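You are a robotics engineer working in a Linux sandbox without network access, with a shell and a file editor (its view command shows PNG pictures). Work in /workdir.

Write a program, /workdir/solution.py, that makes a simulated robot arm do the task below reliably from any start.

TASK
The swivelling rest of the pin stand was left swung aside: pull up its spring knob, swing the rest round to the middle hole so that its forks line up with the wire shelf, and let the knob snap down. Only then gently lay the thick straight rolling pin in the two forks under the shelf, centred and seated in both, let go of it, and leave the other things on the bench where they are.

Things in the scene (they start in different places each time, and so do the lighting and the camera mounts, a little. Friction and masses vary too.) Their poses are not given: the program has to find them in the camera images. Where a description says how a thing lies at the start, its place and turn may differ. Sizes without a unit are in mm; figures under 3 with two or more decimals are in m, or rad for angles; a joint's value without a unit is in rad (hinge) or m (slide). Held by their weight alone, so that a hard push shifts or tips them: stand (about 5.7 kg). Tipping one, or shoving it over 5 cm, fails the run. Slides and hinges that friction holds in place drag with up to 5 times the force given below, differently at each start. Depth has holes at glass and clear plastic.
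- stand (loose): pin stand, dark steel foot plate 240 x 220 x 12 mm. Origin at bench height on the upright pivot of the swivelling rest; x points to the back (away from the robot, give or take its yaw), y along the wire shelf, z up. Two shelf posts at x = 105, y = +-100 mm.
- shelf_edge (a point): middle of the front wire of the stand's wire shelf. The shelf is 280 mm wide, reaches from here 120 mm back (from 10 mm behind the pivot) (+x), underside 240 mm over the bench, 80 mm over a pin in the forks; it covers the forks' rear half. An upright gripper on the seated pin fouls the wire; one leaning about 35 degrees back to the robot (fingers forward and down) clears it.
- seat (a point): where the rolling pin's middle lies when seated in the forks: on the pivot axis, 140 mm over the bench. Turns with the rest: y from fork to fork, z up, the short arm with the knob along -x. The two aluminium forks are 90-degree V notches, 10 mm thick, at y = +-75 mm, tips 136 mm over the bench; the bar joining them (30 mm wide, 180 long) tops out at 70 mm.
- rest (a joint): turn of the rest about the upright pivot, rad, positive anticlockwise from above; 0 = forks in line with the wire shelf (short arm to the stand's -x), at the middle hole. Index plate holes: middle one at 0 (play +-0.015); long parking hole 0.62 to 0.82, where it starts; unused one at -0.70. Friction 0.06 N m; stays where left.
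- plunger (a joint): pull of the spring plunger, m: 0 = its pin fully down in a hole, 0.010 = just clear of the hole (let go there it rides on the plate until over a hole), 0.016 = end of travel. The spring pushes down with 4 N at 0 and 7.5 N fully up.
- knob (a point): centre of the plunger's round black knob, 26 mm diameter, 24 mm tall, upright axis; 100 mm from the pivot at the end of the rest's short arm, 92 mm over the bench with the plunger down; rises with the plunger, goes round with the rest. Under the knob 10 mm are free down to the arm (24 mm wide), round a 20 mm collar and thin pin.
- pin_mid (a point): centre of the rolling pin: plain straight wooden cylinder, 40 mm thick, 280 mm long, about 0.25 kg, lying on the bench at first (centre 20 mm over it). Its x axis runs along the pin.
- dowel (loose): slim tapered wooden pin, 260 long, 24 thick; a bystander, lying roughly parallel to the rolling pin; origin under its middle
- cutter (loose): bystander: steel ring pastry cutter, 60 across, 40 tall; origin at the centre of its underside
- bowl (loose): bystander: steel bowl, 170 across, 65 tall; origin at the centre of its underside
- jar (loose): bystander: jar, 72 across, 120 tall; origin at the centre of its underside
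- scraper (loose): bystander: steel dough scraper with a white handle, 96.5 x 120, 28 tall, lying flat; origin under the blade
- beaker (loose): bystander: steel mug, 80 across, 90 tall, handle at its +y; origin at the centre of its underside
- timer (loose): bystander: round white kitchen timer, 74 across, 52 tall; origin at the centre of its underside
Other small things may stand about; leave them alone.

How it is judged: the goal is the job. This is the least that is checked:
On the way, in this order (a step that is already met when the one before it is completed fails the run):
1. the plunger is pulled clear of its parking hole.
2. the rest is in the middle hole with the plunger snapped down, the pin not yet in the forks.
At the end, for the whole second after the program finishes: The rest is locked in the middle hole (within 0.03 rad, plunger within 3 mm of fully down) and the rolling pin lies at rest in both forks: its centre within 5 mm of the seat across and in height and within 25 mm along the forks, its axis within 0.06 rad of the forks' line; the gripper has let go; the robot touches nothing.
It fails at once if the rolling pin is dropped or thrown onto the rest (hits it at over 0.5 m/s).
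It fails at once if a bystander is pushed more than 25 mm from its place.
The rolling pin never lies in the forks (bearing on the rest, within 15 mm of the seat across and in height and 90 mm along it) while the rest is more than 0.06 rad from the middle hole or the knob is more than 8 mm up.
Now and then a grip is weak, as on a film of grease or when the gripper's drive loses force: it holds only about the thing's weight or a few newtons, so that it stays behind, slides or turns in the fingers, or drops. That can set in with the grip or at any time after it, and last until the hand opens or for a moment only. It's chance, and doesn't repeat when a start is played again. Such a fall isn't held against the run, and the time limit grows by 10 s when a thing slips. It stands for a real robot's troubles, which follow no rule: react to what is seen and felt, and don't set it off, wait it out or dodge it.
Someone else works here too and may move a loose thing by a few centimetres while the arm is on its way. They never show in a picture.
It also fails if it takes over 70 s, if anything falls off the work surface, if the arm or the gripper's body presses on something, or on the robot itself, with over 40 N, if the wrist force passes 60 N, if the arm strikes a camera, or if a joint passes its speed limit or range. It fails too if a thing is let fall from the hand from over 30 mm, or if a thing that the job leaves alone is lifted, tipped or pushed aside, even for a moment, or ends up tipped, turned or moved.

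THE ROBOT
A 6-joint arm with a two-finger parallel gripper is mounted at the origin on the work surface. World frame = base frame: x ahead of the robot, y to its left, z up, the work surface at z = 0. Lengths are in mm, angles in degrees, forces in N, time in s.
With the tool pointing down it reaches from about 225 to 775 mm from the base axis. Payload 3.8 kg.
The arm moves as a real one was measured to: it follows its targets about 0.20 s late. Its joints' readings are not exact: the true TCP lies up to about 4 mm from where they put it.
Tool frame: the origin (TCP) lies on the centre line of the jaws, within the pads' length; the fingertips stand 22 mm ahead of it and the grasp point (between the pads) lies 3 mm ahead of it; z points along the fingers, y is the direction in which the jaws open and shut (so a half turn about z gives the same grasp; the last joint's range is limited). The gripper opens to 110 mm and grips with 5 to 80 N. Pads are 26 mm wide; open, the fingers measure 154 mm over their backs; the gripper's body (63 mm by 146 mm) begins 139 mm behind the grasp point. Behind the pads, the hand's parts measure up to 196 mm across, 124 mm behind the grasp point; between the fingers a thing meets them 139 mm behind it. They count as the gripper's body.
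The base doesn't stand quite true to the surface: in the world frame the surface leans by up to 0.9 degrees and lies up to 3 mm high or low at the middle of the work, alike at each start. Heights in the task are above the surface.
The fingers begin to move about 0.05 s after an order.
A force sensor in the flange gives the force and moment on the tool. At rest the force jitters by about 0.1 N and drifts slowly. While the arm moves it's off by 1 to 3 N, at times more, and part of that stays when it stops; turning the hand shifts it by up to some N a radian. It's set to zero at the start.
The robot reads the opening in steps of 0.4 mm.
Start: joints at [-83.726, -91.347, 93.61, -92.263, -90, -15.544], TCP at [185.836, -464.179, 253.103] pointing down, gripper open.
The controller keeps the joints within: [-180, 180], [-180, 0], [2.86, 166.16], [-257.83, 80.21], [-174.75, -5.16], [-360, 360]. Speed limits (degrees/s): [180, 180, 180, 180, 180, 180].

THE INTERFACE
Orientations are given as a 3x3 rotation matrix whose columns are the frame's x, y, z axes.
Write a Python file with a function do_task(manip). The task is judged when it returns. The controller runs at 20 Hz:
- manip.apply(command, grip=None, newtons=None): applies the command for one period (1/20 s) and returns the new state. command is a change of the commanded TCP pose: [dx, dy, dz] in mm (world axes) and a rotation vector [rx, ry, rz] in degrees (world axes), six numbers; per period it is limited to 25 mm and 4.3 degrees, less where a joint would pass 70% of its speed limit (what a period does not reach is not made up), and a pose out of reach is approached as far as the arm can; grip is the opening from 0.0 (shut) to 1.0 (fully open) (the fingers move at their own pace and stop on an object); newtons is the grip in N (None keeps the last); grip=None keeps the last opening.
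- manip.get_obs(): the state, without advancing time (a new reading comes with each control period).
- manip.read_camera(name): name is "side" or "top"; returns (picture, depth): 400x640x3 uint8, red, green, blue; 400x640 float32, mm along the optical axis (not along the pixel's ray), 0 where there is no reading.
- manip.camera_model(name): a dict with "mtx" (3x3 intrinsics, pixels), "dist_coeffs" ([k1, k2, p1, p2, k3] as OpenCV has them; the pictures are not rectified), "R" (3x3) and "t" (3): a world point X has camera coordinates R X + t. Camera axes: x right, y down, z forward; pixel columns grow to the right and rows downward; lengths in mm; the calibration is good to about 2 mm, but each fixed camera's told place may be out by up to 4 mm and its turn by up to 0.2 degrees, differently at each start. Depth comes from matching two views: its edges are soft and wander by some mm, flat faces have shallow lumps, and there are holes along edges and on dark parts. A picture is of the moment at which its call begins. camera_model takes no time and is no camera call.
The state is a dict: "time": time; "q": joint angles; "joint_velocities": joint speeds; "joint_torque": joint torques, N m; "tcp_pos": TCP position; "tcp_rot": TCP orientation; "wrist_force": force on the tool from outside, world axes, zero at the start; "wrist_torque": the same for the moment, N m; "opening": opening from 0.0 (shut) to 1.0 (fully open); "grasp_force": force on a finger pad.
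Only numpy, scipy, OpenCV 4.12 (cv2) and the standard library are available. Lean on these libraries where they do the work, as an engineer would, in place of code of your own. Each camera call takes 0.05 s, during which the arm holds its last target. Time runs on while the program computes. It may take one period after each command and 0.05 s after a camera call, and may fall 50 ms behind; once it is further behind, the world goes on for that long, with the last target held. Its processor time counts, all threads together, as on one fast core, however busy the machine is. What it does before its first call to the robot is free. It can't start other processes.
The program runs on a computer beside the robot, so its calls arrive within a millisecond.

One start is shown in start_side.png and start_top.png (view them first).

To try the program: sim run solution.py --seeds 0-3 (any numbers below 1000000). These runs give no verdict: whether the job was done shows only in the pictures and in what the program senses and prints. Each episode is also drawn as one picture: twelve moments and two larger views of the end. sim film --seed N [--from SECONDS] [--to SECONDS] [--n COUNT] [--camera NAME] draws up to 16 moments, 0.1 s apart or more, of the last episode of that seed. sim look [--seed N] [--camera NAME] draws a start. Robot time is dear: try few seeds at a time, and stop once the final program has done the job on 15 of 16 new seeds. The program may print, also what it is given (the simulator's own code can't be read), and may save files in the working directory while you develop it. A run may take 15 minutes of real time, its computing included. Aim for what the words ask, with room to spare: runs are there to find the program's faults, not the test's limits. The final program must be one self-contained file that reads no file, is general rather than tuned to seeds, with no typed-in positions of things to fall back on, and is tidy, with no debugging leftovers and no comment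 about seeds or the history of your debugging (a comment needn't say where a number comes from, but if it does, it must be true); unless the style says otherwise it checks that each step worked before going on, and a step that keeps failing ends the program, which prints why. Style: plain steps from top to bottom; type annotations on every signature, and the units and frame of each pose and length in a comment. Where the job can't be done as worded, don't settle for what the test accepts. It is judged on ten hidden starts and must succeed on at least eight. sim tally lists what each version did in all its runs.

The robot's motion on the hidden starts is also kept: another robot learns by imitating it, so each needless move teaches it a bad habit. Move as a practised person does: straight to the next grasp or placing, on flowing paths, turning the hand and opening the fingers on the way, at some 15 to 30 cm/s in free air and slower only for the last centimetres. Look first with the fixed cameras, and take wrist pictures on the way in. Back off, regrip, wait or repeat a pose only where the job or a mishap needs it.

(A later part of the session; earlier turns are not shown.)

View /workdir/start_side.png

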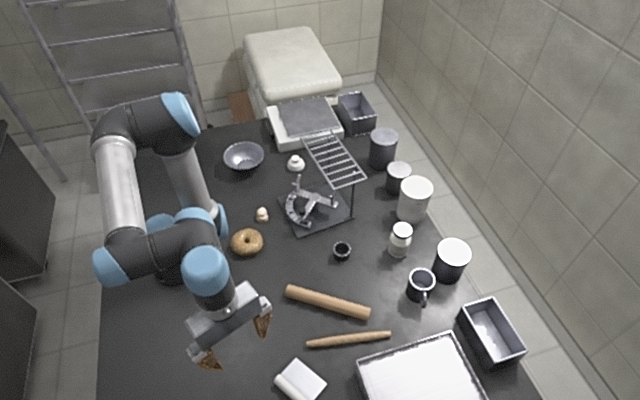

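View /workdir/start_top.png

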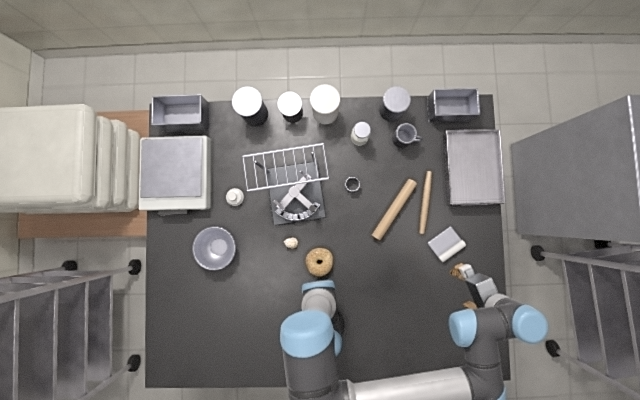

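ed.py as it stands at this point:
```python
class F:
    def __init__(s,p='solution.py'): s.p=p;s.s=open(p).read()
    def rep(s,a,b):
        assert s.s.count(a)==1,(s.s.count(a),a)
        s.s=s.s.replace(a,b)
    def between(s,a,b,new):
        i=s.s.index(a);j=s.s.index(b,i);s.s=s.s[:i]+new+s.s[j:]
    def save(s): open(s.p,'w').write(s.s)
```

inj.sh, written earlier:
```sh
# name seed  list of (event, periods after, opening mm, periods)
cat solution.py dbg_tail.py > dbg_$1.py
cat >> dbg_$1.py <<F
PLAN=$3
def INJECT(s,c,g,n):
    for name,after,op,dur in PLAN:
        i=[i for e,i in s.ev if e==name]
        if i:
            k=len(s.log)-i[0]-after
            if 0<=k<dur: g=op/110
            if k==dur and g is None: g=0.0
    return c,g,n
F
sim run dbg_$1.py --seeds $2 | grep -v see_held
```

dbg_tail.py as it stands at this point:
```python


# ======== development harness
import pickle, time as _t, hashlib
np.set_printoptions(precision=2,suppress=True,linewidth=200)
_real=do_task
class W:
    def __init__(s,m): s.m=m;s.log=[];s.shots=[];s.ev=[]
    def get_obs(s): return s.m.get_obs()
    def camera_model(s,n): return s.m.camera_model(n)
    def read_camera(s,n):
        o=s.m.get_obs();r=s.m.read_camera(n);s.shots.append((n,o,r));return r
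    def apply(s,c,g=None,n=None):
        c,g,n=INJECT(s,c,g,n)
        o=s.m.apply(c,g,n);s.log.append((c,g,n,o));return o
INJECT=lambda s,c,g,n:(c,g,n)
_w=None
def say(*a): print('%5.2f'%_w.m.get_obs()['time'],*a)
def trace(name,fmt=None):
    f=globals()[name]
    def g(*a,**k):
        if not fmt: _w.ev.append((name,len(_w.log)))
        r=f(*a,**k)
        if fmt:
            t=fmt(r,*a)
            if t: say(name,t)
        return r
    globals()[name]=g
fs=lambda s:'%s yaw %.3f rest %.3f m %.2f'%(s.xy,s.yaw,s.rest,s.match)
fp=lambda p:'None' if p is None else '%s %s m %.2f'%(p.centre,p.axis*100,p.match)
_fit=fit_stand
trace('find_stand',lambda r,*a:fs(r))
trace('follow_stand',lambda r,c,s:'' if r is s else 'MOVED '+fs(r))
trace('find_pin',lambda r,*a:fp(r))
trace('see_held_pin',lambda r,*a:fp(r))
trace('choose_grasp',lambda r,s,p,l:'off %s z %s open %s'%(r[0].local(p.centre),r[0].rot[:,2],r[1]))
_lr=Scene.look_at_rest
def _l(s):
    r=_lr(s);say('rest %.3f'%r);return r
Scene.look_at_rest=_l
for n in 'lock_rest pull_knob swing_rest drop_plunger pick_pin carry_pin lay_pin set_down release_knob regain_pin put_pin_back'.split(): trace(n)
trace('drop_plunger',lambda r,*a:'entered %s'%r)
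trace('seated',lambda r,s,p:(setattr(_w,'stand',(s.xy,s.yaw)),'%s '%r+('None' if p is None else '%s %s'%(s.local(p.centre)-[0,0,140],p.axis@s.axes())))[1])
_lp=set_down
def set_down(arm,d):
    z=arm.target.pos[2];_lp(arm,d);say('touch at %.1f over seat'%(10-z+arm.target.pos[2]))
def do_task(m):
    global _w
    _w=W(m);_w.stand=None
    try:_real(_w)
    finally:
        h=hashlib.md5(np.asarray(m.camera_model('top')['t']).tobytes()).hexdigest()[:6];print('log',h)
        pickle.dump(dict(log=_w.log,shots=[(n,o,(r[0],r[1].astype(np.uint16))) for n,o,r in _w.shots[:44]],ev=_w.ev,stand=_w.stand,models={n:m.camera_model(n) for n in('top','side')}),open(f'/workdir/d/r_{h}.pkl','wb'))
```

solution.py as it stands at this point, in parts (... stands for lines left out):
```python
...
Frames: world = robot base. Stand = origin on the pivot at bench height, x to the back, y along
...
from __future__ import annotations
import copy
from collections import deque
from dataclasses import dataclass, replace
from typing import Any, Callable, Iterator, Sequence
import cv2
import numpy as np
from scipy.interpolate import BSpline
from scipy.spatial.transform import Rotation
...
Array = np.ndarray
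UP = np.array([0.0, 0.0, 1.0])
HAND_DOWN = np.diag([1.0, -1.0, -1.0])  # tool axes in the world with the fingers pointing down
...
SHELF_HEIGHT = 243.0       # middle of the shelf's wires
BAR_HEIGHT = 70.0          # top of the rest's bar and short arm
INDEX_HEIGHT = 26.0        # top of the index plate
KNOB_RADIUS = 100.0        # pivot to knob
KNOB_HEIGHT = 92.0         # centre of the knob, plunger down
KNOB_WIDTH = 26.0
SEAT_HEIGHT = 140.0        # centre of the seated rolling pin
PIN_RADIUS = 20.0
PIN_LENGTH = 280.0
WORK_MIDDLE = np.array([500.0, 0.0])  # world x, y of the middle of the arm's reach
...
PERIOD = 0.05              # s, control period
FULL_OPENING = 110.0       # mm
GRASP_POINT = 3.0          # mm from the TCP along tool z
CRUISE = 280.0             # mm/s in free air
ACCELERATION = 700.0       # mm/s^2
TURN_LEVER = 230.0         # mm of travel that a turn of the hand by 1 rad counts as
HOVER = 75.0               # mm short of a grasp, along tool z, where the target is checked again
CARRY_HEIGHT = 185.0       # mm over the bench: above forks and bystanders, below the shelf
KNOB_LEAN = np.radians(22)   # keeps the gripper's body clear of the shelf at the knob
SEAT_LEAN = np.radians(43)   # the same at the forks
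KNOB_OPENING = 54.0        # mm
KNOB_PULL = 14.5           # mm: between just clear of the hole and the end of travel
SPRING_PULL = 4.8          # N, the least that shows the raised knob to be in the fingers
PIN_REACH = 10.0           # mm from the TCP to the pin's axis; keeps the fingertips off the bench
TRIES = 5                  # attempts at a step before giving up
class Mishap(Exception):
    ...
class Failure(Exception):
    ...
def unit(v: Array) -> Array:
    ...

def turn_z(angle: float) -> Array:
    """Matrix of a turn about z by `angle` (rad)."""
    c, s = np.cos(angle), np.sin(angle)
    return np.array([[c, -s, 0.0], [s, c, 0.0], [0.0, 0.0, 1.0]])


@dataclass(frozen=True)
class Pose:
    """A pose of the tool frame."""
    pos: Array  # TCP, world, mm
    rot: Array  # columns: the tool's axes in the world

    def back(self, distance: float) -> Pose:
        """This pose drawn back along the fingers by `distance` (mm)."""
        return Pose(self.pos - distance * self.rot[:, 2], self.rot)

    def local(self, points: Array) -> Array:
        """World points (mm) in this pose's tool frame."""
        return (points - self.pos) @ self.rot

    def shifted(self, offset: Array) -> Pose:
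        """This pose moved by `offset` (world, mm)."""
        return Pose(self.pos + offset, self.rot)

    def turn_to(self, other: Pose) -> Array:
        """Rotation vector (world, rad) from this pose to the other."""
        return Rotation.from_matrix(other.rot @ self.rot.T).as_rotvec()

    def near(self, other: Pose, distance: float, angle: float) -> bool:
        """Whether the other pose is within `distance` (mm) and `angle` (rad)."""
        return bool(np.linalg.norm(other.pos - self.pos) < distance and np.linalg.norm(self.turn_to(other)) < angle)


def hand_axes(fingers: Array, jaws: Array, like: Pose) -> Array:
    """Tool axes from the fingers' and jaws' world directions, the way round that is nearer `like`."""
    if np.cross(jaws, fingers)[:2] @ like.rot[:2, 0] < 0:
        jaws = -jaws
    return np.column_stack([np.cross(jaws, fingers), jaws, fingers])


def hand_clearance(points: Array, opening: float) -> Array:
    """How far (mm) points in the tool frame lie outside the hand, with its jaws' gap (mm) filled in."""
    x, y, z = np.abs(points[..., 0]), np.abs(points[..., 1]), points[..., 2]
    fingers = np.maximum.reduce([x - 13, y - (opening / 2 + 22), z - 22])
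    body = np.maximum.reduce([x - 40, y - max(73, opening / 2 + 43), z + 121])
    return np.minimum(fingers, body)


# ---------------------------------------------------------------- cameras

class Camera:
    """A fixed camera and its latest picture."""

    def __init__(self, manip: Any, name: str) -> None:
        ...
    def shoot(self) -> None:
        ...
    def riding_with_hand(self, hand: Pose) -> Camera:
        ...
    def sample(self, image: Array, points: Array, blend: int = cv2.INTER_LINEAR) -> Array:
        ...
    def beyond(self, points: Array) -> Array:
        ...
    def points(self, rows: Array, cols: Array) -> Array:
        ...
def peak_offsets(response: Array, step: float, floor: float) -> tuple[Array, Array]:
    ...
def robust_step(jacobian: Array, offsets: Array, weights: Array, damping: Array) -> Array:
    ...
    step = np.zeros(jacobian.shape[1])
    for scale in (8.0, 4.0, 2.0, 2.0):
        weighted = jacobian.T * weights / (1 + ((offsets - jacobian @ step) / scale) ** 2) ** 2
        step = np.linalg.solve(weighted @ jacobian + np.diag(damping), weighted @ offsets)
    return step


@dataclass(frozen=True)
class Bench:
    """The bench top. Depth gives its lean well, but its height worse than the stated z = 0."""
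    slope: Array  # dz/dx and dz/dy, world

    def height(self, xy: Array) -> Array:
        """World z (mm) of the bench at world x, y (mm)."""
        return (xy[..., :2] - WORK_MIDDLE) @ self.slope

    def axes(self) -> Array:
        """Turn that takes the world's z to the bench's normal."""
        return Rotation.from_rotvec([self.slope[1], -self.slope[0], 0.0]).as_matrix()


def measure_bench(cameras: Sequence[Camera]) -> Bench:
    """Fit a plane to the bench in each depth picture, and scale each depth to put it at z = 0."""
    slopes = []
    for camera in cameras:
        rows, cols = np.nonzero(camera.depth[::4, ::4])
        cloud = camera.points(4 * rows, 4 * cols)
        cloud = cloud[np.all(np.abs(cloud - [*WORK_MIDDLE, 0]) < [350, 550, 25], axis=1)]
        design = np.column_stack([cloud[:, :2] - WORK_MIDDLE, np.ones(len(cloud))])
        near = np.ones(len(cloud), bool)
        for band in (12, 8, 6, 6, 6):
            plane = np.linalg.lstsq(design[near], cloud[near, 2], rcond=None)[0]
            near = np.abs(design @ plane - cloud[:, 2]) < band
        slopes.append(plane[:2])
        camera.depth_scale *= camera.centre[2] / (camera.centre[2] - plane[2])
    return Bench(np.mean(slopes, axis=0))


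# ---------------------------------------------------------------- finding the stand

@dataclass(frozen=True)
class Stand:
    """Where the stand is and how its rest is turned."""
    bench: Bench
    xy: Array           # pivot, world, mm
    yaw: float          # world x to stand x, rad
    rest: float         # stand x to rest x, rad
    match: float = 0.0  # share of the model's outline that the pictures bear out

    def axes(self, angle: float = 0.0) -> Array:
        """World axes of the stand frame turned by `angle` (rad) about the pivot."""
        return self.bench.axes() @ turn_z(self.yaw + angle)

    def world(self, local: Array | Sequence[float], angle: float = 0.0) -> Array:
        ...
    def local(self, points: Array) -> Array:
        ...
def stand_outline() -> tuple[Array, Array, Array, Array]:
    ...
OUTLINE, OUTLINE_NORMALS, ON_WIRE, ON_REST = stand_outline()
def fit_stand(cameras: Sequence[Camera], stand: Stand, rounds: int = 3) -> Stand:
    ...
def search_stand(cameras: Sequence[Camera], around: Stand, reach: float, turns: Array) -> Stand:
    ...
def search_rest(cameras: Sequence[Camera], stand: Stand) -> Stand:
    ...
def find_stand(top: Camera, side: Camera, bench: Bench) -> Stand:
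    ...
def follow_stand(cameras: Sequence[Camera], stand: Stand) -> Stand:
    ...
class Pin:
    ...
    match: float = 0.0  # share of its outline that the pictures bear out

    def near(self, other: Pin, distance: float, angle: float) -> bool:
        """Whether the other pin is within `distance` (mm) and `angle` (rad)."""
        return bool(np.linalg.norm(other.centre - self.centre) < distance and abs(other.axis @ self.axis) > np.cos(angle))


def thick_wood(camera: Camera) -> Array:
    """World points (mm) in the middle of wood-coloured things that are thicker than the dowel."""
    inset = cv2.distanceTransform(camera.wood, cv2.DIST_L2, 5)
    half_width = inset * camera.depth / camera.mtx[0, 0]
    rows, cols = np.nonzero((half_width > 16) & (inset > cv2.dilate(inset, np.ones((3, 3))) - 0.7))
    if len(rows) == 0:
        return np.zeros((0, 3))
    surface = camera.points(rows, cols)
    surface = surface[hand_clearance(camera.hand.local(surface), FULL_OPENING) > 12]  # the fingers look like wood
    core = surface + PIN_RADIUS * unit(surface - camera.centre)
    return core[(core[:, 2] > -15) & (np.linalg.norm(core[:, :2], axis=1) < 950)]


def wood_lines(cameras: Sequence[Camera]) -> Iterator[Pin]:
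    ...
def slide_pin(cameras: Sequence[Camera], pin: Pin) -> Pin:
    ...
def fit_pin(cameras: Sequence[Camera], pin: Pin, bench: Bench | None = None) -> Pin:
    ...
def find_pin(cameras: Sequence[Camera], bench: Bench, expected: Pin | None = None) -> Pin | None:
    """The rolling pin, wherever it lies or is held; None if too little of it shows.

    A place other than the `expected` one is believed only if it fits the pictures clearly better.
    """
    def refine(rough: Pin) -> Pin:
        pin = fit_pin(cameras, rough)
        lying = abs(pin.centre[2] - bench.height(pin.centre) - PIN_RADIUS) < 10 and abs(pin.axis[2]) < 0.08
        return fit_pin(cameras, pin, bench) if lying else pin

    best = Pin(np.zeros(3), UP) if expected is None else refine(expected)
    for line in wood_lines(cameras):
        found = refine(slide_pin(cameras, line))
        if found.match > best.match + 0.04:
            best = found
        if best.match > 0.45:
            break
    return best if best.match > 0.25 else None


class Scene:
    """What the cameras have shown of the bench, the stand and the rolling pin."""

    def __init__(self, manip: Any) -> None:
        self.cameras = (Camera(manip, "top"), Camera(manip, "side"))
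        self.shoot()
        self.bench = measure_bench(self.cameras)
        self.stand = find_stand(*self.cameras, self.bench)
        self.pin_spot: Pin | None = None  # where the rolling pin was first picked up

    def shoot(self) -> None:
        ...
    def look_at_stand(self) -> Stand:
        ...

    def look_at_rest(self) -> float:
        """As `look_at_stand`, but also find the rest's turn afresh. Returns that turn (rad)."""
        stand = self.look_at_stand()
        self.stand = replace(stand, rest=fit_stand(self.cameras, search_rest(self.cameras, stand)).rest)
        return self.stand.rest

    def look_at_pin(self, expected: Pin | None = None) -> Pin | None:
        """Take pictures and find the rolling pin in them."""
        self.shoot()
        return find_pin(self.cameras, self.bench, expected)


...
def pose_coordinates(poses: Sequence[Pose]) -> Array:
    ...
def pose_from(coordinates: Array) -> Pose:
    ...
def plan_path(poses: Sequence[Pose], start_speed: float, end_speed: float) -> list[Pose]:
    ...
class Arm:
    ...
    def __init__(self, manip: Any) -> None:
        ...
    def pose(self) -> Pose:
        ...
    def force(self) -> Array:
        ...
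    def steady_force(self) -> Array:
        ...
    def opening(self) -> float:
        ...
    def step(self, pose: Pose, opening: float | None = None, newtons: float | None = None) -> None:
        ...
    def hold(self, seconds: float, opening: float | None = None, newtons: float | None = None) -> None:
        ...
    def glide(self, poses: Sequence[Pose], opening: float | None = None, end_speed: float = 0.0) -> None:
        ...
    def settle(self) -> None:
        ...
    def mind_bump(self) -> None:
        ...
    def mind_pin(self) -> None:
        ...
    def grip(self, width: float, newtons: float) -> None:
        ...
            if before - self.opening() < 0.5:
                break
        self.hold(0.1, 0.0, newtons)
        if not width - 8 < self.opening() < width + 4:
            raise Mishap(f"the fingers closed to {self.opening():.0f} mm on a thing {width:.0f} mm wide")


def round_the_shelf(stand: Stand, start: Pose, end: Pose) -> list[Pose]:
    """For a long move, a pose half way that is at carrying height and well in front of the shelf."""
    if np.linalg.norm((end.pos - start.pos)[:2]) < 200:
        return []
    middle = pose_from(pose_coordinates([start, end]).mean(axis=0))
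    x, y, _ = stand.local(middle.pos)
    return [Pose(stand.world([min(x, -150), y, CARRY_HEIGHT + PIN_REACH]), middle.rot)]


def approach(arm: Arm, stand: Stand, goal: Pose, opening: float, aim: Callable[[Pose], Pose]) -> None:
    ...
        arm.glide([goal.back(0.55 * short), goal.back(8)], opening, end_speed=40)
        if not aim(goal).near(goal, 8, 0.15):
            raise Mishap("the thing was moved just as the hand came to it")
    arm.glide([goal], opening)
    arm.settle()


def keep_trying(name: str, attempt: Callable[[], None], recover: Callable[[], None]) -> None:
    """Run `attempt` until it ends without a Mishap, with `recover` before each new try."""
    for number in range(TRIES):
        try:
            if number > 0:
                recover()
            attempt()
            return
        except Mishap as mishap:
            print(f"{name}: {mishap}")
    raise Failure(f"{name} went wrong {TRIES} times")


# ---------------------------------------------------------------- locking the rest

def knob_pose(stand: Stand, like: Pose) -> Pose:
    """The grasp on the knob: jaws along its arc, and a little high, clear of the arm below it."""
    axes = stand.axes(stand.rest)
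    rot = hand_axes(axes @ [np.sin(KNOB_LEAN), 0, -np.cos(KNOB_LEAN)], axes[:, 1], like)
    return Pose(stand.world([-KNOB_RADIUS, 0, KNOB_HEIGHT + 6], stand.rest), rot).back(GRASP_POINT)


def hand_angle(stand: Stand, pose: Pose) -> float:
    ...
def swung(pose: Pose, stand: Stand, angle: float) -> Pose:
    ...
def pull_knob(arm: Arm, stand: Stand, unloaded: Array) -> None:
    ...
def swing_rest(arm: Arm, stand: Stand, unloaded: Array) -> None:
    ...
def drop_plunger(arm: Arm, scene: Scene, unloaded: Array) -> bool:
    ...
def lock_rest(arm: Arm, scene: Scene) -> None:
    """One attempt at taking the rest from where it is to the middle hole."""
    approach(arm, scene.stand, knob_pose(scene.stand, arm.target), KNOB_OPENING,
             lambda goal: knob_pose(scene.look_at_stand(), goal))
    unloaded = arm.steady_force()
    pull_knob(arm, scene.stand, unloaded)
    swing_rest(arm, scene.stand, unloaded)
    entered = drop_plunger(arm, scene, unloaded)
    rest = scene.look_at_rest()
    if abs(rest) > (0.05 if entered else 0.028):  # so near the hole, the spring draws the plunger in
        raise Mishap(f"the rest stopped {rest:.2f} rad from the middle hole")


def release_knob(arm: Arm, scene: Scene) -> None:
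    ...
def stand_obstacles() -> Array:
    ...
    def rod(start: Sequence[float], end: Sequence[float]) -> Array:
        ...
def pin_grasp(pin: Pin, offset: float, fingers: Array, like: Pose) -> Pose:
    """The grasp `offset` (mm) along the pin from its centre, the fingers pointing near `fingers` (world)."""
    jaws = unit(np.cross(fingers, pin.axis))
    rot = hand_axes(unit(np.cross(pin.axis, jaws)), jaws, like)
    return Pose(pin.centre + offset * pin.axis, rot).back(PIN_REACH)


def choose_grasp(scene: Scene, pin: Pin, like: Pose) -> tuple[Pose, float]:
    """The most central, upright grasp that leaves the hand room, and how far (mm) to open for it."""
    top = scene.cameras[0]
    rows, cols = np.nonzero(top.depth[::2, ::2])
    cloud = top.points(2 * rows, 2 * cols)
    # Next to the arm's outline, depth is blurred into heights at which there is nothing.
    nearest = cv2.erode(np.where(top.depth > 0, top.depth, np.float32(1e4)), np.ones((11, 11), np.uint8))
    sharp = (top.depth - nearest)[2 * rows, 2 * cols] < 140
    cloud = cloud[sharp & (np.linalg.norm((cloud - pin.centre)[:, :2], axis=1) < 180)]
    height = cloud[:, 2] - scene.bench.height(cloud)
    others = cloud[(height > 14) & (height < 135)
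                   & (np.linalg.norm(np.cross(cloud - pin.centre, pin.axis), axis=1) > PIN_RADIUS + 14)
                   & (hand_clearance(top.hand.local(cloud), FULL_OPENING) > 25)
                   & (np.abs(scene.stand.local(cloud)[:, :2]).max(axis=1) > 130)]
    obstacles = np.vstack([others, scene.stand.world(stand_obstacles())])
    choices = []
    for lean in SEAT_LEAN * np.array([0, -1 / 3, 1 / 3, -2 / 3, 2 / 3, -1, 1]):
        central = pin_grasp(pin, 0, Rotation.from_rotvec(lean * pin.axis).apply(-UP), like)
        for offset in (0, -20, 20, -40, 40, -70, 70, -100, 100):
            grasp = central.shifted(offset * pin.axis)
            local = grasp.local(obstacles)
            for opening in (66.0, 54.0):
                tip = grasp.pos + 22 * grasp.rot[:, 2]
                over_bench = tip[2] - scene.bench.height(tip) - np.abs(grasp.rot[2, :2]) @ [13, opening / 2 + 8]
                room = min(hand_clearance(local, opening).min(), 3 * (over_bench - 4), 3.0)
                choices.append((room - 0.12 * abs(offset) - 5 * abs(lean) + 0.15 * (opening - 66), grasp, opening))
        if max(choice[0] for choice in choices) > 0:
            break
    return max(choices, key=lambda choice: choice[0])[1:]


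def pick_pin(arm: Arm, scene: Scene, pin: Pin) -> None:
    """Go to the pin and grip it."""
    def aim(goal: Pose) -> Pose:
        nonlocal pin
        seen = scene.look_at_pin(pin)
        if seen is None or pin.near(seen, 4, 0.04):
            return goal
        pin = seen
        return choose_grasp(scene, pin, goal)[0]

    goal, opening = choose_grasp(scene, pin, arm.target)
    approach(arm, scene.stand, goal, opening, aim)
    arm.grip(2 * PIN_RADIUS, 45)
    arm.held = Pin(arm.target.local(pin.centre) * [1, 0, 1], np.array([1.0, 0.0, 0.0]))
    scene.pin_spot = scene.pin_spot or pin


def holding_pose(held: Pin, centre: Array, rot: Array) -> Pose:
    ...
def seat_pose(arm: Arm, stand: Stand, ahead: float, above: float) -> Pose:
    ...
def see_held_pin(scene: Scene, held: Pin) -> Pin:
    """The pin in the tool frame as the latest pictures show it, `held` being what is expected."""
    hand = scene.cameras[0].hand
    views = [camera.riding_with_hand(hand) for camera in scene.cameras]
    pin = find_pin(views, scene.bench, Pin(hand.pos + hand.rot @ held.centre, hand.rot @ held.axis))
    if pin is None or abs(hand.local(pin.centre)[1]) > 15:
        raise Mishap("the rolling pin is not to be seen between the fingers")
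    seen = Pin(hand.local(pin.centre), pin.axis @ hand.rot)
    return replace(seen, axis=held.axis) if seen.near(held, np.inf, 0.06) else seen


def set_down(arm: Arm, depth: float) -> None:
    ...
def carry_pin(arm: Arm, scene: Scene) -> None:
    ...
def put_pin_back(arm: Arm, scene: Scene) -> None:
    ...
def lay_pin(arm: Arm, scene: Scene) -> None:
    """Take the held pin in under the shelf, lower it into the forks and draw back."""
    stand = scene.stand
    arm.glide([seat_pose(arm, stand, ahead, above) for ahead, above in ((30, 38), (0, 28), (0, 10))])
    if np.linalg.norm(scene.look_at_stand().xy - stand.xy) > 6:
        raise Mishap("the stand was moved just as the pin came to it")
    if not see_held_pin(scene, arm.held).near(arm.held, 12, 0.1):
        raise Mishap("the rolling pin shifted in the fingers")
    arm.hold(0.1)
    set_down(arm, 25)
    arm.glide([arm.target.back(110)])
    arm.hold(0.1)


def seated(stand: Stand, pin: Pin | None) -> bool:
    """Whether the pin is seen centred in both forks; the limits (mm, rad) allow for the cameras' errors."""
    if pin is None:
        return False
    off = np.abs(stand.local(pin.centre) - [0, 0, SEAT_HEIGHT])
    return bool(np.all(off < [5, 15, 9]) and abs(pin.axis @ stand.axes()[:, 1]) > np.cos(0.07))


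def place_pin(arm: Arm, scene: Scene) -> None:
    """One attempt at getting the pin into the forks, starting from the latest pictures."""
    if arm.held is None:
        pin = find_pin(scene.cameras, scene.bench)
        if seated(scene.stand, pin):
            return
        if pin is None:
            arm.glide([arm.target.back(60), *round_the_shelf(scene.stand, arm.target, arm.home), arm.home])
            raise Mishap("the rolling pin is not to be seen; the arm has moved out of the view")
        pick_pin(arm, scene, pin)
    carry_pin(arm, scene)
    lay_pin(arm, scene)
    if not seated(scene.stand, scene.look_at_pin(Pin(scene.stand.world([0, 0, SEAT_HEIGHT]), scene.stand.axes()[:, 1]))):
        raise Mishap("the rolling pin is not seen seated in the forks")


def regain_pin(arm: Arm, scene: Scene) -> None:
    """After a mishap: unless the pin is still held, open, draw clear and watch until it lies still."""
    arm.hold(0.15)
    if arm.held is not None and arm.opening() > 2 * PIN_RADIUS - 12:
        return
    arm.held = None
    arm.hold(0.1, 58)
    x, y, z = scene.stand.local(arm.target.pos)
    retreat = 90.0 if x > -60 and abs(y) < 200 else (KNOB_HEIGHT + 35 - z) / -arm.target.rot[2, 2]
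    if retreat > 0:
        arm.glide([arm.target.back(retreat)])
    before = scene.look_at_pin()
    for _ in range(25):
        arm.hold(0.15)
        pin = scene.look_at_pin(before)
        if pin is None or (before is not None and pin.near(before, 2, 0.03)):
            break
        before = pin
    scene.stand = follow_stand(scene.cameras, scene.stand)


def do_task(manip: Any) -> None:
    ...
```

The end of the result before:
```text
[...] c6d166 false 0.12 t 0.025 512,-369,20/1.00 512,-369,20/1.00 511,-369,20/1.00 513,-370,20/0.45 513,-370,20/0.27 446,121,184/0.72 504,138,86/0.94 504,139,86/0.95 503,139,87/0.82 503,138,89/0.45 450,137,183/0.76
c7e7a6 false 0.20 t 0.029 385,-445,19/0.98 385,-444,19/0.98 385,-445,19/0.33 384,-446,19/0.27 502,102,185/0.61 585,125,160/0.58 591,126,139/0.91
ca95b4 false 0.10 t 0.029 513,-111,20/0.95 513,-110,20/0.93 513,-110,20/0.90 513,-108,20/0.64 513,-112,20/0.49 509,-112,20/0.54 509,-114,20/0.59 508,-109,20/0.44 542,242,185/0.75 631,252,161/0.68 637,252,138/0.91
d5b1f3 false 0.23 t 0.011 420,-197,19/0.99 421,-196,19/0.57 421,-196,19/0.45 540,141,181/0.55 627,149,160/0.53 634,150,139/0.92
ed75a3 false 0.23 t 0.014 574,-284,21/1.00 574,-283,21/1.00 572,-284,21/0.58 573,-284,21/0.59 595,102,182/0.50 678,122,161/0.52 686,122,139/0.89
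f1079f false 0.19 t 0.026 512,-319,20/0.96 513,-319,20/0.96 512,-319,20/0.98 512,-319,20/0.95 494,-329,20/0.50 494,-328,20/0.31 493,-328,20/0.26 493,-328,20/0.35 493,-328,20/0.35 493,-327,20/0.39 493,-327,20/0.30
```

```bash
cd /workdir; python3 - <<'E'
from ed import F
f=F()
f.between('''    best = Pin(np.zeros(3), UP) if expected''','''

class Scene''','''    def credible(pin: Pin) -> bool:
        close = expected is not None and np.linalg.norm(pin.centre - expected.centre) < 80
        return pin.match > (0.22 if close else 0.36) and pin.centre[2] - bench.height(pin.centre) > 10

    best = None if expected is None else refine(expected)
    for line in wood_lines(cameras):
        found = refine(slide_pin(cameras, line))
        if credible(found) and (best is None or found.match > best.match + 0.04):
            best = found
        if best is not None and best.match > 0.45:
            break
    return best if best is not None and credible(best) else None
''')
f.between('''        """Whether the other pin is within''','''

def thick_wood''','''        """Whether the other pin is within `distance` (mm) sideways, twice that lengthwise, and `angle` (rad)."""
        gap = other.centre - self.centre
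        return bool(np.linalg.norm(gap - 0.5 * self.axis * (gap @ self.axis)) < distance
                    and abs(other.axis @ self.axis) > np.cos(angle))
''')
f.rep('''        self.pin_spot: Pin | None = None  # where the rolling pin was first picked up
''','''        self.pin = find_pin(self.cameras, self.bench)  # the rolling pin as last seen out of the hand
        self.pin_spot: Pin | None = None               # where it was first picked up
''')
f.between("    def look_at_pin(","\n\n# ------",'''    def see_pin(self) -> Pin | None:
        """Find the rolling pin in the latest pictures."""
        pin = find_pin(self.cameras, self.bench, self.pin)
        self.pin = pin or self.pin
        return pin

    def look_at_pin(self) -> Pin | None:
        """Take pictures and find the rolling pin in them."""
        self.shoot()
        return self.see_pin()
''')
f.between("def round_the_shelf","def keep_trying",'''@dataclass(frozen=True)
class Grasp:
    """How to take hold of a thing."""
    pose: Pose
    opening: float  # mm between the pads on the way in


def round_the_shelf(stand: Stand, start: Pose, end: Pose) -> list[Pose]:
    """A pose half way, in front of the shelf, if a long straight move would pass too close to it."""
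    middle = pose_from(pose_coordinates([start, end]).mean(axis=0))
    x, y, _ = stand.local(middle.pos)
    if x < -150 or np.linalg.norm((end.pos - start.pos)[:2]) < 200:
        return []
    return [Pose(stand.world([-160, y, CARRY_HEIGHT + PIN_REACH]), middle.rot)]


def approach(arm: Arm, stand: Stand, grasp: Grasp, aim: Callable[[Grasp], Grasp]) -> None:
    """Bring the open fingers round a thing.

    `aim` takes pictures on the way in and returns the grasp, corrected if the thing was moved.
    """
    start, goal = arm.target, grasp.pose
    short = -goal.local(start.pos)[2]  # mm still to go along the fingers
    sidestep = []
    if short > HOVER + 50 or not start.near(goal.back(short), 8, 0.1):  # unless in line for a regrip
        via = [start.back(25), start.back(80)] if start.pos[2] < KNOB_HEIGHT + 30 else []
        if np.linalg.norm(goal.pos - start.pos) > 220:
            via += [*round_the_shelf(stand, start, goal), goal.back(HOVER + 50)]
        arm.glide([*via, goal.back(HOVER)], grasp.opening, end_speed=150)
        grasp, short = aim(grasp), HOVER
        if not grasp.pose.near(goal, 4, 0.05):
            sidestep = [grasp.pose.back(HOVER - 5)]
        goal = grasp.pose
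    if short > 20:
        arm.glide([*sidestep, goal.back(0.55 * short), goal.back(8)], grasp.opening, end_speed=40)
        if not aim(grasp).pose.near(goal, 10, 0.15):
            raise Mishap("the thing was moved just as the hand came to it")
    arm.glide([goal], grasp.opening)
    arm.settle()


''')
f.rep("def knob_pose(stand: Stand, like: Pose) -> Pose:","def knob_grasp(stand: Stand, like: Pose) -> Grasp:")
f.rep("return Pose(stand.world([-KNOB_RADIUS, 0, KNOB_HEIGHT + 6], stand.rest), rot).back(GRASP_POINT)","return Grasp(Pose(stand.world([-KNOB_RADIUS, 0, KNOB_HEIGHT + 6], stand.rest), rot).back(GRASP_POINT), KNOB_OPENING)")
f.rep('''knob_pose(scene.stand, arm.target), KNOB_OPENING,
             lambda goal: knob_pose(scene.look_at_stand(), goal))''','''knob_grasp(scene.stand, arm.target),
             lambda planned: knob_grasp(scene.look_at_stand(), planned.pose))''')
f.rep("-> tuple[Pose, float]:","-> Grasp:")
f.rep("leaves the hand room, and how far (mm) to open for it.","leaves the hand room.")
f.rep("(opening - 66), grasp, opening))","(opening - 66), Grasp(grasp, opening)))")
f.rep("choice[0])[1:]","choice[0])[1]")
f.between("    def aim(goal: Pose) -> Pose:\n        nonlocal","    arm.grip(2 * PIN",'''    def aim(planned: Grasp) -> Grasp:
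        nonlocal pin
        seen = scene.look_at_pin()
        if seen is None or pin.near(seen, 5, 0.05):
            return planned
        pin = seen
        return choose_grasp(scene, pin, planned.pose)

    approach(arm, scene.stand, choose_grasp(scene, pin, arm.target), aim)
''')
f.rep("        pin = find_pin(scene.cameras, scene.bench)\n","        pin = scene.see_pin()\n")
f.rep('''    if not seated(scene.stand, scene.look_at_pin(Pin(scene.stand.world([0, 0, SEAT_HEIGHT]), scene.stand.axes()[:, 1]))):
''','''    scene.pin = Pin(scene.stand.world([0, 0, SEAT_HEIGHT]), scene.stand.axes()[:, 1])
    scene.look_at_stand()
    if not seated(scene.stand, scene.see_pin()):
''')
f.rep("scene.look_at_pin(before)","scene.look_at_pin()")
f.rep(".near(arm.held, 12, 0.1)",".near(arm.held, 9, 0.1)")
f.save()
f=F('dbg_tail.py')
f.rep("(r[0].local(p.centre),r[0].rot[:,2],r[1])","(r.pose.local(p.centre),r.pose.rot[:,2],r.opening)")
f.save()
E
cat solution.py dbg_tail.py > dbg.py; sim run dbg.py --seeds 20-27 | grep -v -e see_held -e 'seated False' -e drawn
```

```text
seed 20: ran (19.62 s, 0.27 s of it while the program computed)
  peaks (forces smoothed over 0.04 s; joint_speed as a share of its limit): {'wrist_N': 9.65, 'joint_speed': 0.41}; upsets: ['pin was moved 26 mm at 9.7 s']
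  printed:
     0.30 find_stand [594.28 235.96] yaw 0.137 rest 0.707 m 0.77
     0.30 find_pin [ 605.56 -320.88   21.32] [  -0.79 -100.      0.18] m 0.98
     6.75 rest 0.044
     7.35 drop_plunger entered True
     7.45 rest -0.002
     7.45 find_pin [ 605.2  -320.48   21.32] [  -0.7  -100.      0.18] m 0.98
     7.45 choose_grasp off [-0.  0. 10.] z [-0. -0. -1.] open 66.0
    10.65 find_pin [ 584.23 -304.57   21.14] [  -0.35 -100.      0.18] m 0.39
    10.65 choose_grasp off [ 0.  0. 10.] z [-0. -0. -1.] open 66.0
    11.35 find_pin [ 583.81 -306.32   21.15] [  -0.05 -100.      0.18] m 0.29
    15.20 find_pin [505.34 203.26 184.27] [-12.08  99.26  -0.73] m 0.60
    16.10 find_pin [586.21 236.5  158.51] [-12.75  99.18  -1.33] m 0.56
    17.25 touch at 2.2 over seat
    18.25 find_pin [592.52 237.17 140.23] [-12.43  99.22  -0.33] m 0.92
    18.25 seated True [-0.65  1.05  0.02] [ 0.01  1.   -0.  ]
    The rest is locked and the rolling pin lies in its forks.
    log 657cde
seed 21: ran (19.26 s, 0.11 s of it while the program computed)
  peaks (forces smoothed over 0.04 s; joint_speed as a share of its limit): {'wrist_N': 11.11, 'joint_speed': 0.36}
  printed:
     0.21 find_stand [625.58 219.92] yaw -0.061 rest 0.754 m 0.79
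     0.21 find_pin [ 637.81 -227.43   20.84] [ 36.11 -93.25   0.2 ] m 0.95
     6.81 rest 0.008
     7.41 drop_plunger entered True
     7.51 rest 0.004
     7.51 find_pin [ 637.87 -227.24   20.84] [ 36.   -93.29   0.2 ] m 0.95
     7.51 choose_grasp off [ 0. -0. 10.] z [ 0. -0. -1.] open 66.0
    10.36 find_pin [ 637.42 -227.86   20.84] [ 35.32 -93.55   0.19] m 0.51
    10.91 find_pin [ 637.12 -228.73   20.84] [ 35.25 -93.58   0.19] m 0.29
    14.61 find_pin [536.84 208.66 182.24] [ -5.29 -99.78   3.94] m 0.78
    15.51 find_pin [618.94 220.62 161.34] [ -8.66 -99.56   3.46] m 0.74
    16.96 touch at -1.8 over seat
    17.96 find_pin [625.32 220.4  139.04] [ 7.17 99.7  -3.02] m 0.93
    17.96 seated True [ 0.69  0.61 -2.  ] [ 0.01  1.   -0.03]
    The rest is locked and the rolling pin lies in its forks.
    log f25990
seed 22: ran (18.16 s, 0.16 s of it while the program computed)
  peaks (forces smoothed over 0.04 s; joint_speed as a share of its limit): {'wrist_N': 11.08, 'joint_speed': 0.43}
  printed:
     0.26 find_stand [664.39 120.91] yaw 0.194 rest 0.701 m 0.77
     0.26 find_pin [ 548.26 -287.89   20.06] [ 99.02 -13.96   0.68] m 0.98
     6.46 rest 0.017
     7.06 drop_plunger entered True
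     7.16 rest -0.002
     7.16 find_pin [ 548.59 -287.64   20.06] [ 99.05 -13.77   0.69] m 1.00
     7.16 choose_grasp off [-0.  0. 10.] z [ 0.01 -0.   -1.  ] open 66.0
     9.41 find_pin [ 548.45 -288.98   20.06] [ 99.14 -13.08   0.69] m 0.55
     9.96 find_pin [ 548.53 -289.27   20.06] [ 99.17 -12.87   0.69] m 0.42
    13.61 find_pin [577.08  86.4  183.53] [ 23.64 -97.16   0.81] m 0.45
    14.51 find_pin [655.64 117.71 162.43] [ 18.73 -98.23   0.06] m 0.46
    15.86 touch at 0.1 over seat
    16.86 find_pin [663.89 119.88 139.24] [-17.88  98.38  -1.13] m 0.82
    16.86 seated True [ 0.3  -0.97 -2.04] [ 0.01  1.   -0.01]
    The rest is locked and the rolling pin lies in its forks.
    log 67376e
seed 23: ran (21.39 s, 0.24 s of it while the program computed)
  peaks (forces smoothed over 0.04 s; joint_speed as a share of its limit): {'wrist_N': 8.58, 'joint_speed': 0.36}; upsets: ['pin was moved 27 mm at 10.4 s']
  printed:
     0.34 find_stand [630.96 283.06] yaw -0.047 rest 0.745 m 0.72
     0.34 find_pin [ 409.05 -453.25   19.39] [-99.99   0.96  -0.54] m 1.00
     7.04 rest 0.050
     7.64 drop_plunger entered True
     7.74 rest 0.009
     7.74 find_pin [ 409.22 -453.16   19.39] [-99.99   0.97  -0.54] m 0.98
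     7.74 choose_grasp off [-0. -0. 10.] z [ 0.01 -0.   -1.  ] open 66.0
    11.24 find_pin [ 430.3  -436.73   19.51] [-100.      0.79   -0.54] m 0.55
    11.24 choose_grasp off [-0. -0. 10.] z [ 0.01 -0.   -1.  ] open 66.0
    11.94 find_pin [ 430.09 -436.98   19.51] [-100.      0.62   -0.54] m 0.38
    16.74 find_pin [541.48 267.17 180.55] [ 8.45 99.6  -2.84] m 0.76
    17.64 find_pin [623.14 283.04 163.75] [ 5.9  99.77 -3.19] m 0.70
    19.09 touch at -1.4 over seat
    20.09 find_pin [632.08 283.81 138.1 ] [ 4.86 99.86 -1.93] m 0.91
    20.09 seated True [ 1.83  0.87 -2.69] [ 0.    1.   -0.02]
    The rest is locked and the rolling pin lies in its forks.
    log 37cd82
seed 24: ran (18.88 s, 0.23 s of it while the program computed)
  peaks (forces smoothed over 0.04 s; joint_speed as a share of its limit): {'wrist_N': 11.43, 'joint_speed': 0.44}; upsets: ['pin was moved 35 mm at 9.1 s']
  printed:
     0.28 find_stand [572.15 231.83] yaw 0.129 rest 0.732 m 0.75
     0.28 find_pin [ 571.65 -179.21   20.64] [12.4  99.23  0.03] m 1.00
     6.67 rest -0.007
     7.28 drop_plunger entered True
     7.38 rest -0.004
     7.38 find_pin [ 571.51 -179.29   20.64] [12.32 99.24  0.03] m 0.98
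     7.38 choose_grasp off [ 0.  0. 10.] z [ 0.  0. -1.] open 66.0
    10.07 find_pin [ 540.35 -193.68   20.42] [12.38 99.23  0.03] m 0.72
    10.07 choose_grasp off [-0.  0. 10.] z [ 0.  0. -1.] open 66.0
    10.82 find_pin [ 540.14 -193.48   20.42] [12.12 99.26  0.03] m 0.62
    14.28 find_pin [482.66 200.34 182.13] [-11.44  99.32  -2.37] m 0.62
    15.18 find_pin [562.95 230.01 163.81] [-11.75  99.22  -4.07] m 0.55
    16.52 touch at -0.5 over seat
    17.52 find_pin [569.89 231.91 139.92] [-10.52  99.36  -4.2 ] m 0.92
    17.52 seated True [-1.2   0.15 -0.46] [ 0.02  1.   -0.04]
    The rest is locked and the rolling pin lies in its forks.
    log 4c2797
seed 25: ran (18.6 s, 0.25 s of it while the program computed)
  peaks (forces smoothed over 0.04 s; joint_speed as a share of its limit): {'wrist_N': 10.3, 'joint_speed': 0.41}
  printed:
     0.28 find_stand [670.56 138.35] yaw 0.066 rest 0.617 m 0.75
     0.28 find_pin [ 590.9  -290.26   20.81] [-4.3  99.91 -0.07] m 1.00
     6.58 rest 0.021
     7.18 drop_plunger entered True
     7.28 rest 0.006
     7.28 find_pin [ 591.39 -290.06   20.81] [-4.43 99.9  -0.07] m 1.00
     7.28 choose_grasp off [ 0.  0. 10.] z [ 0. -0. -1.] open 54.0
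    10.08 find_pin [ 591.03 -290.61   20.81] [-3.75 99.93 -0.07] m 0.47
    10.63 find_pin [ 590.9  -290.57   20.81] [-3.62 99.93 -0.07] m 0.25
    14.03 find_pin [580.3  112.98 182.65] [-5.99 99.81 -1.38] m 0.55
    14.93 find_pin [661.17 137.02 162.52] [-6.06 99.82 -0.42] m 0.53
    16.23 touch at 0.7 over seat
    17.23 find_pin [671.19 137.86 139.64] [-6.02 99.81 -1.31] m 0.90
    17.23 seated True [ 1.64 -0.65 -1.6 ] [ 0.01  1.   -0.01]
    The rest is locked and the rolling pin lies in its forks.
    log f9678e
seed 26: ran (18.66 s, 0.11 s of it while the program computed)
  peaks (forces smoothed over 0.04 s; joint_speed as a share of its limit): {'wrist_N': 11.43, 'joint_speed': 0.37}
  printed:
     0.21 find_stand [623.54 182.95] yaw 0.220 rest 0.784 m 0.84
     0.21 find_pin [ 394.43 -256.91   19.31] [ 30.15 -95.35   0.24] m 0.98
     6.56 rest 0.012
     7.16 drop_plunger entered True
     7.26 rest -0.001
     7.26 find_pin [ 393.97 -257.63   19.3 ] [ 30.21 -95.33   0.25] m 1.00
     7.26 choose_grasp off [-0. -0. 10.] z [ 0. -0. -1.] open 66.0
    10.06 find_pin [ 394.31 -257.21   19.31] [ 30.55 -95.22   0.25] m 0.49
    10.61 find_pin [ 394.65 -257.12   19.31] [ 30.65 -95.19   0.25] m 0.38
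    14.16 find_pin [530.27 141.42 182.45] [ 22.12 -97.51   1.28] m 0.62
    15.06 find_pin [614.93 182.3  161.64] [ 21.46 -97.66   1.23] m 0.59
    16.36 touch at -0.0 over seat
    17.36 find_pin [622.11 182.73 140.19] [-20.15  97.93  -2.11] m 0.91
    17.36 seated True [-0.47 -0.16 -0.65] [ 0.02  1.   -0.02]
    The rest is locked and the rolling pin lies in its forks.
    log 513309
seed 27: ran (18.96 s, 0.21 s of it while the program computed)
  peaks (forces smoothed over 0.04 s; joint_speed as a share of its limit): {'wrist_N': 8.95, 'joint_speed': 0.4}; upsets: ['pin was moved 32 mm at 9.2 s']
  printed:
     0.31 find_stand [553.94 166.58] yaw 0.047 rest 0.808 m 0.79
     0.31 find_pin [ 505.31 -316.17   20.58] [ 32.31 -94.64   0.35] m 0.97
     6.61 rest 0.054
     7.21 drop_plunger entered True
     7.31 rest -0.006
     7.31 find_pin [ 505.2  -315.89   20.57] [ 32.27 -94.65   0.35] m 0.99
     7.31 choose_grasp off [-0. -0. 10.] z [ 0. -0. -1.] open 66.0
    10.21 find_pin [ 476.13 -292.21   20.36] [ 32.15 -94.69   0.35] m 0.40
    10.21 choose_grasp off [ 0. -0. 10.] z [ 0. -0. -1.] open 66.0
    10.96 find_pin None
    14.56 find_pin [466.05 137.5  184.28] [  5.81 -99.83   0.15] m 0.79
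    15.46 find_pin [545.75 166.35 160.02] [  4.27 -99.87   2.86] m 0.55
    16.66 touch at 2.4 over seat
    17.66 find_pin [554.13 167.33 138.81] [-4.47 99.88 -2.23] m 0.99
    17.66 seated True [ 1.02  0.46 -1.22] [ 0.    1.   -0.02]
    The rest is locked and the rolling pin lies in its forks.
    log e5e83d
8 run
```

```bash
cd /workdir; python3 - <<'E'
from ed import F
f=F()
f.rep("seen = Pin(hand.local(pin.centre), pin.axis @ hand.rot)","seen = Pin(hand.local(pin.centre), unit(pin.axis @ hand.rot * [1, 0, 1]))  # the pads keep it square to y")
f.rep('''    return bool(np.all(off < [5, 15, 9]) and abs(pin.axis @ stand.axes()[:, 1]) > np.cos(0.07))''','''    skew, _, tilt = np.abs(pin.axis @ stand.axes())
    return bool(np.all(off < [5, 15, 9]) and skew < 0.055 and tilt < 0.1)''')
f.save()
E
cat solution.py dbg_tail.py > dbg_p.py; cat >> dbg_p.py <<'E'
_cg=choose_grasp;_n=[0]
def choose_grasp(scene,pin,like):
    g=_cg(scene,pin,like)
    if scene.pin_spot is None: g=Grasp(g.pose.shifted(70*g.pose.rot[:,0]),g.opening)
    return g
_sp=Scene.see_pin
def _s(s):
    _n[0]+=1
    return None if _n[0]==1 else _sp(s)
Scene.see_pin=_s
E
(sim run dbg_p.py --seeds 22 > o_p) &
(bash inj.sh a 14 "[('carry_pin',35,46,3)]" > o_a; ) &
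(bash inj.sh b 26 "[('carry_pin',58,48,3)]" > o_b; ) & wait; cat o_p o_a o_b | grep -v 'seated False'
```

```text
seed 22: ran (33.17 s, 0.32 s of it while the program computed)
  peaks (forces smoothed over 0.04 s; joint_speed as a share of its limit): {'wrist_N': 12.5, 'joint_speed': 0.43}
  printed:
     0.36 find_stand [664.39 120.91] yaw 0.194 rest 0.701 m 0.77
     0.36 find_pin [ 548.26 -287.89   20.06] [ 99.02 -13.96   0.68] m 0.98
     6.56 rest 0.017
     7.16 drop_plunger entered True
     7.26 rest -0.002
    Placing the pin: the rolling pin is not to be seen; the arm has moved out of the view
    10.96 find_pin [ 548.05 -287.63   20.06] [ 99.08 -13.49   0.69] m 1.00
    11.21 find_pin [ 548.44 -287.54   20.06] [ 99.08 -13.52   0.69] m 1.00
    11.21 find_pin [ 548.5  -287.5    20.06] [ 99.08 -13.5    0.69] m 1.00
    11.21 choose_grasp off [-0.  0. 10.] z [ 0.01 -0.   -1.  ] open 66.0
    13.21 find_pin [ 548.75 -288.56   20.06] [ 99.18 -12.77   0.69] m 0.76
    13.76 find_pin [ 548.47 -288.9    20.06] [ 99.29 -11.87   0.69] m 0.49
    17.61 find_pin [580.59  85.25 180.96] [-22.92  97.34  -0.07] m 0.69
    17.61 see_held_pin [-73.35  -2.33  12.3 ] [100.   0.   0.] m 0.00
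    22.41 touch at -4.3 over seat
    Placing the pin: the rolling pin was held too far off centre or askew, and was laid down again
    23.51 find_pin [ 545.9  -284.73   20.05] [ 99.13 -13.14   0.69] m 0.58
    23.76 find_pin [ 545.64 -284.79   20.04] [ 99.09 -13.41   0.69] m 0.57
    23.76 find_pin [ 545.58 -284.86   20.04] [ 99.12 -13.2    0.69] m 0.57
    23.76 choose_grasp off [ 0. -0. 10.] z [ 0.01 -0.   -1.  ] open 66.0
    24.41 find_pin [ 545.6  -285.22   20.05] [ 99.07 -13.6    0.69] m 0.55
    24.96 find_pin [ 545.57 -285.6    20.04] [ 99.12 -13.23   0.69] m 0.40
    28.61 find_pin [579.05  86.99 180.97] [-25.11  96.76   2.67] m 0.47
    28.61 see_held_pin [-2.6  -1.34 12.84] [100.   0.   0.] m 0.00
    29.51 find_pin [656.02 118.48 160.19] [-20.4   97.87   2.38] m 0.42
    29.51 see_held_pin [-3.16 -3.06 14.2 ] [100.   0.   0.] m 0.00
    30.81 touch at 0.4 over seat
    31.81 find_pin [663.69 119.25 140.71] [-17.48  98.45  -1.33] m 0.85
    31.81 seated True [-0.01 -1.55 -0.56] [ 0.02  1.   -0.01]
    The rest is locked and the rolling pin lies in its forks.
    log 67376e
seed 22 drawn, picture: /workdir/pics/film_37_22.png
1 run
seed 14: ran (23.63 s, 0.23 s of it while the program computed)
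  peaks (forces smoothed over 0.04 s; joint_speed as a share of its limit): {'wrist_N': 10.42, 'joint_speed': 0.4}
  printed:
     0.25 find_stand [616.03 179.21] yaw 0.290 rest 0.741 m 0.80
     0.25 find_pin [ 421.83 -260.07   19.48] [-48.78 -87.3   -0.36] m 0.95
     6.55 rest 0.014
     7.15 drop_plunger entered True
     7.25 rest -0.002
     7.25 find_pin [ 421.96 -259.61   19.48] [-48.92 -87.22  -0.36] m 0.96
     7.25 choose_grasp off [-0. -0. 10.] z [ 0.  0. -1.] open 66.0
     9.65 find_pin [ 422.92 -258.24   19.49] [-48.76 -87.3   -0.36] m 0.45
    10.20 find_pin [ 422.9  -258.64   19.49] [-48.72 -87.33  -0.36] m 0.31
    Placing the pin: the rolling pin slipped out of the fingers
    13.40 find_pin [660.6  -37.62  21.35] [-34.55  93.84  -0.33] m 0.49
    13.65 find_pin [685.29 -48.42  21.56] [-49.63  86.82  -0.45] m 0.96
    13.90 find_pin [684.68 -48.59  21.56] [-49.77  86.74  -0.46] m 0.89
    13.90 find_pin [684.75 -48.62  21.56] [-49.71  86.77  -0.46] m 0.89
    13.90 choose_grasp off [-0.  0. 10.] z [ 0. -0. -1.] open 66.0
    15.40 find_pin [687.06 -47.07  21.57] [-48.47  87.47  -0.44] m 0.56
    15.95 find_pin [685.84 -47.86  21.56] [-49.33  86.98  -0.45] m 0.55
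    19.00 find_pin [528.34 136.14 186.34] [-31.96  94.74   1.82] m 0.53
    19.90 find_pin [606.73 175.95 163.16] [-30.77  95.15  -0.33] m 0.47
    21.25 touch at -0.6 over seat
    22.25 find_pin [614.38 177.64 142.14] [-28.    96.     0.86] m 0.73
    22.25 seated True [-0.94 -1.44  1.27] [0.01 1.   0.01]
    The rest is locked and the rolling pin lies in its forks.
    log 601d14
seed 14 drawn, picture: /workdir/pics/film_38_14.png
1 run
seed 26: ran (25.34 s, 0.14 s of it while the program computed)
  peaks (forces smoothed over 0.04 s; joint_speed as a share of its limit): {'wrist_N': 12.12, 'joint_speed': 0.46}
  printed:
     0.24 find_stand [623.54 182.95] yaw 0.220 rest 0.784 m 0.84
     0.24 find_pin [ 394.43 -256.91   19.31] [ 30.15 -95.35   0.24] m 0.98
     6.59 rest 0.012
     7.19 drop_plunger entered True
     7.29 rest -0.001
     7.29 find_pin [ 393.99 -257.64   19.3 ] [ 30.15 -95.35   0.25] m 1.00
     7.29 choose_grasp off [-0.  0. 10.] z [ 0. -0. -1.] open 66.0
    10.09 find_pin [ 394.24 -256.45   19.31] [ 30.53 -95.23   0.25] m 0.49
    10.64 find_pin [ 394.55 -257.27   19.31] [ 30.63 -95.19   0.25] m 0.38
    14.19 find_pin [530.37 141.52 181.66] [ 22.09 -97.52   1.51] m 0.62
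    Placing the pin: the rolling pin slipped out of the fingers
    15.84 find_pin [559.48 163.87  89.64] [-18.08  98.28   3.83] m 0.69
    16.09 find_pin [559.91 165.3   88.89] [-18.23  98.32  -0.7 ] m 0.75
    16.34 find_pin [560.22 166.03  88.98] [-17.75  98.33  -4.01] m 0.75
    16.59 find_pin [560.9  166.15  87.94] [-17.86  98.34  -3.11] m 0.75
    16.59 find_pin [560.85 166.12  88.2 ] [-17.87  98.35  -2.88] m 0.75
    16.59 choose_grasp off [-40.   0.  10.] z [ 0.25  0.02 -0.97] open 66.0
    17.49 find_pin [561.27 166.11  89.5 ] [-18.28  98.31   0.22] m 0.69
    18.04 find_pin [561.09 165.93  89.  ] [-18.24  98.31  -1.48] m 0.64
    Placing the pin: the hand bumped into something with 13 N
    20.79 find_pin [538.54 164.1  181.25] [ 17.99 -98.37  -0.35] m 0.51
    21.69 find_pin [614.08 180.37 162.6 ] [ 18.44 -98.27   1.54] m 0.51
    23.04 touch at -0.7 over seat
    24.04 find_pin [621.27 182.1  138.98] [-20.74  97.8   -2.26] m 0.84
    24.04 seated True [-1.43 -0.58 -1.85] [ 0.01  1.   -0.02]
    The rest is locked and the rolling pin lies in its forks.
    log 513309
seed 26 drawn, picture: /workdir/pics/film_39_26.png
1 run
```

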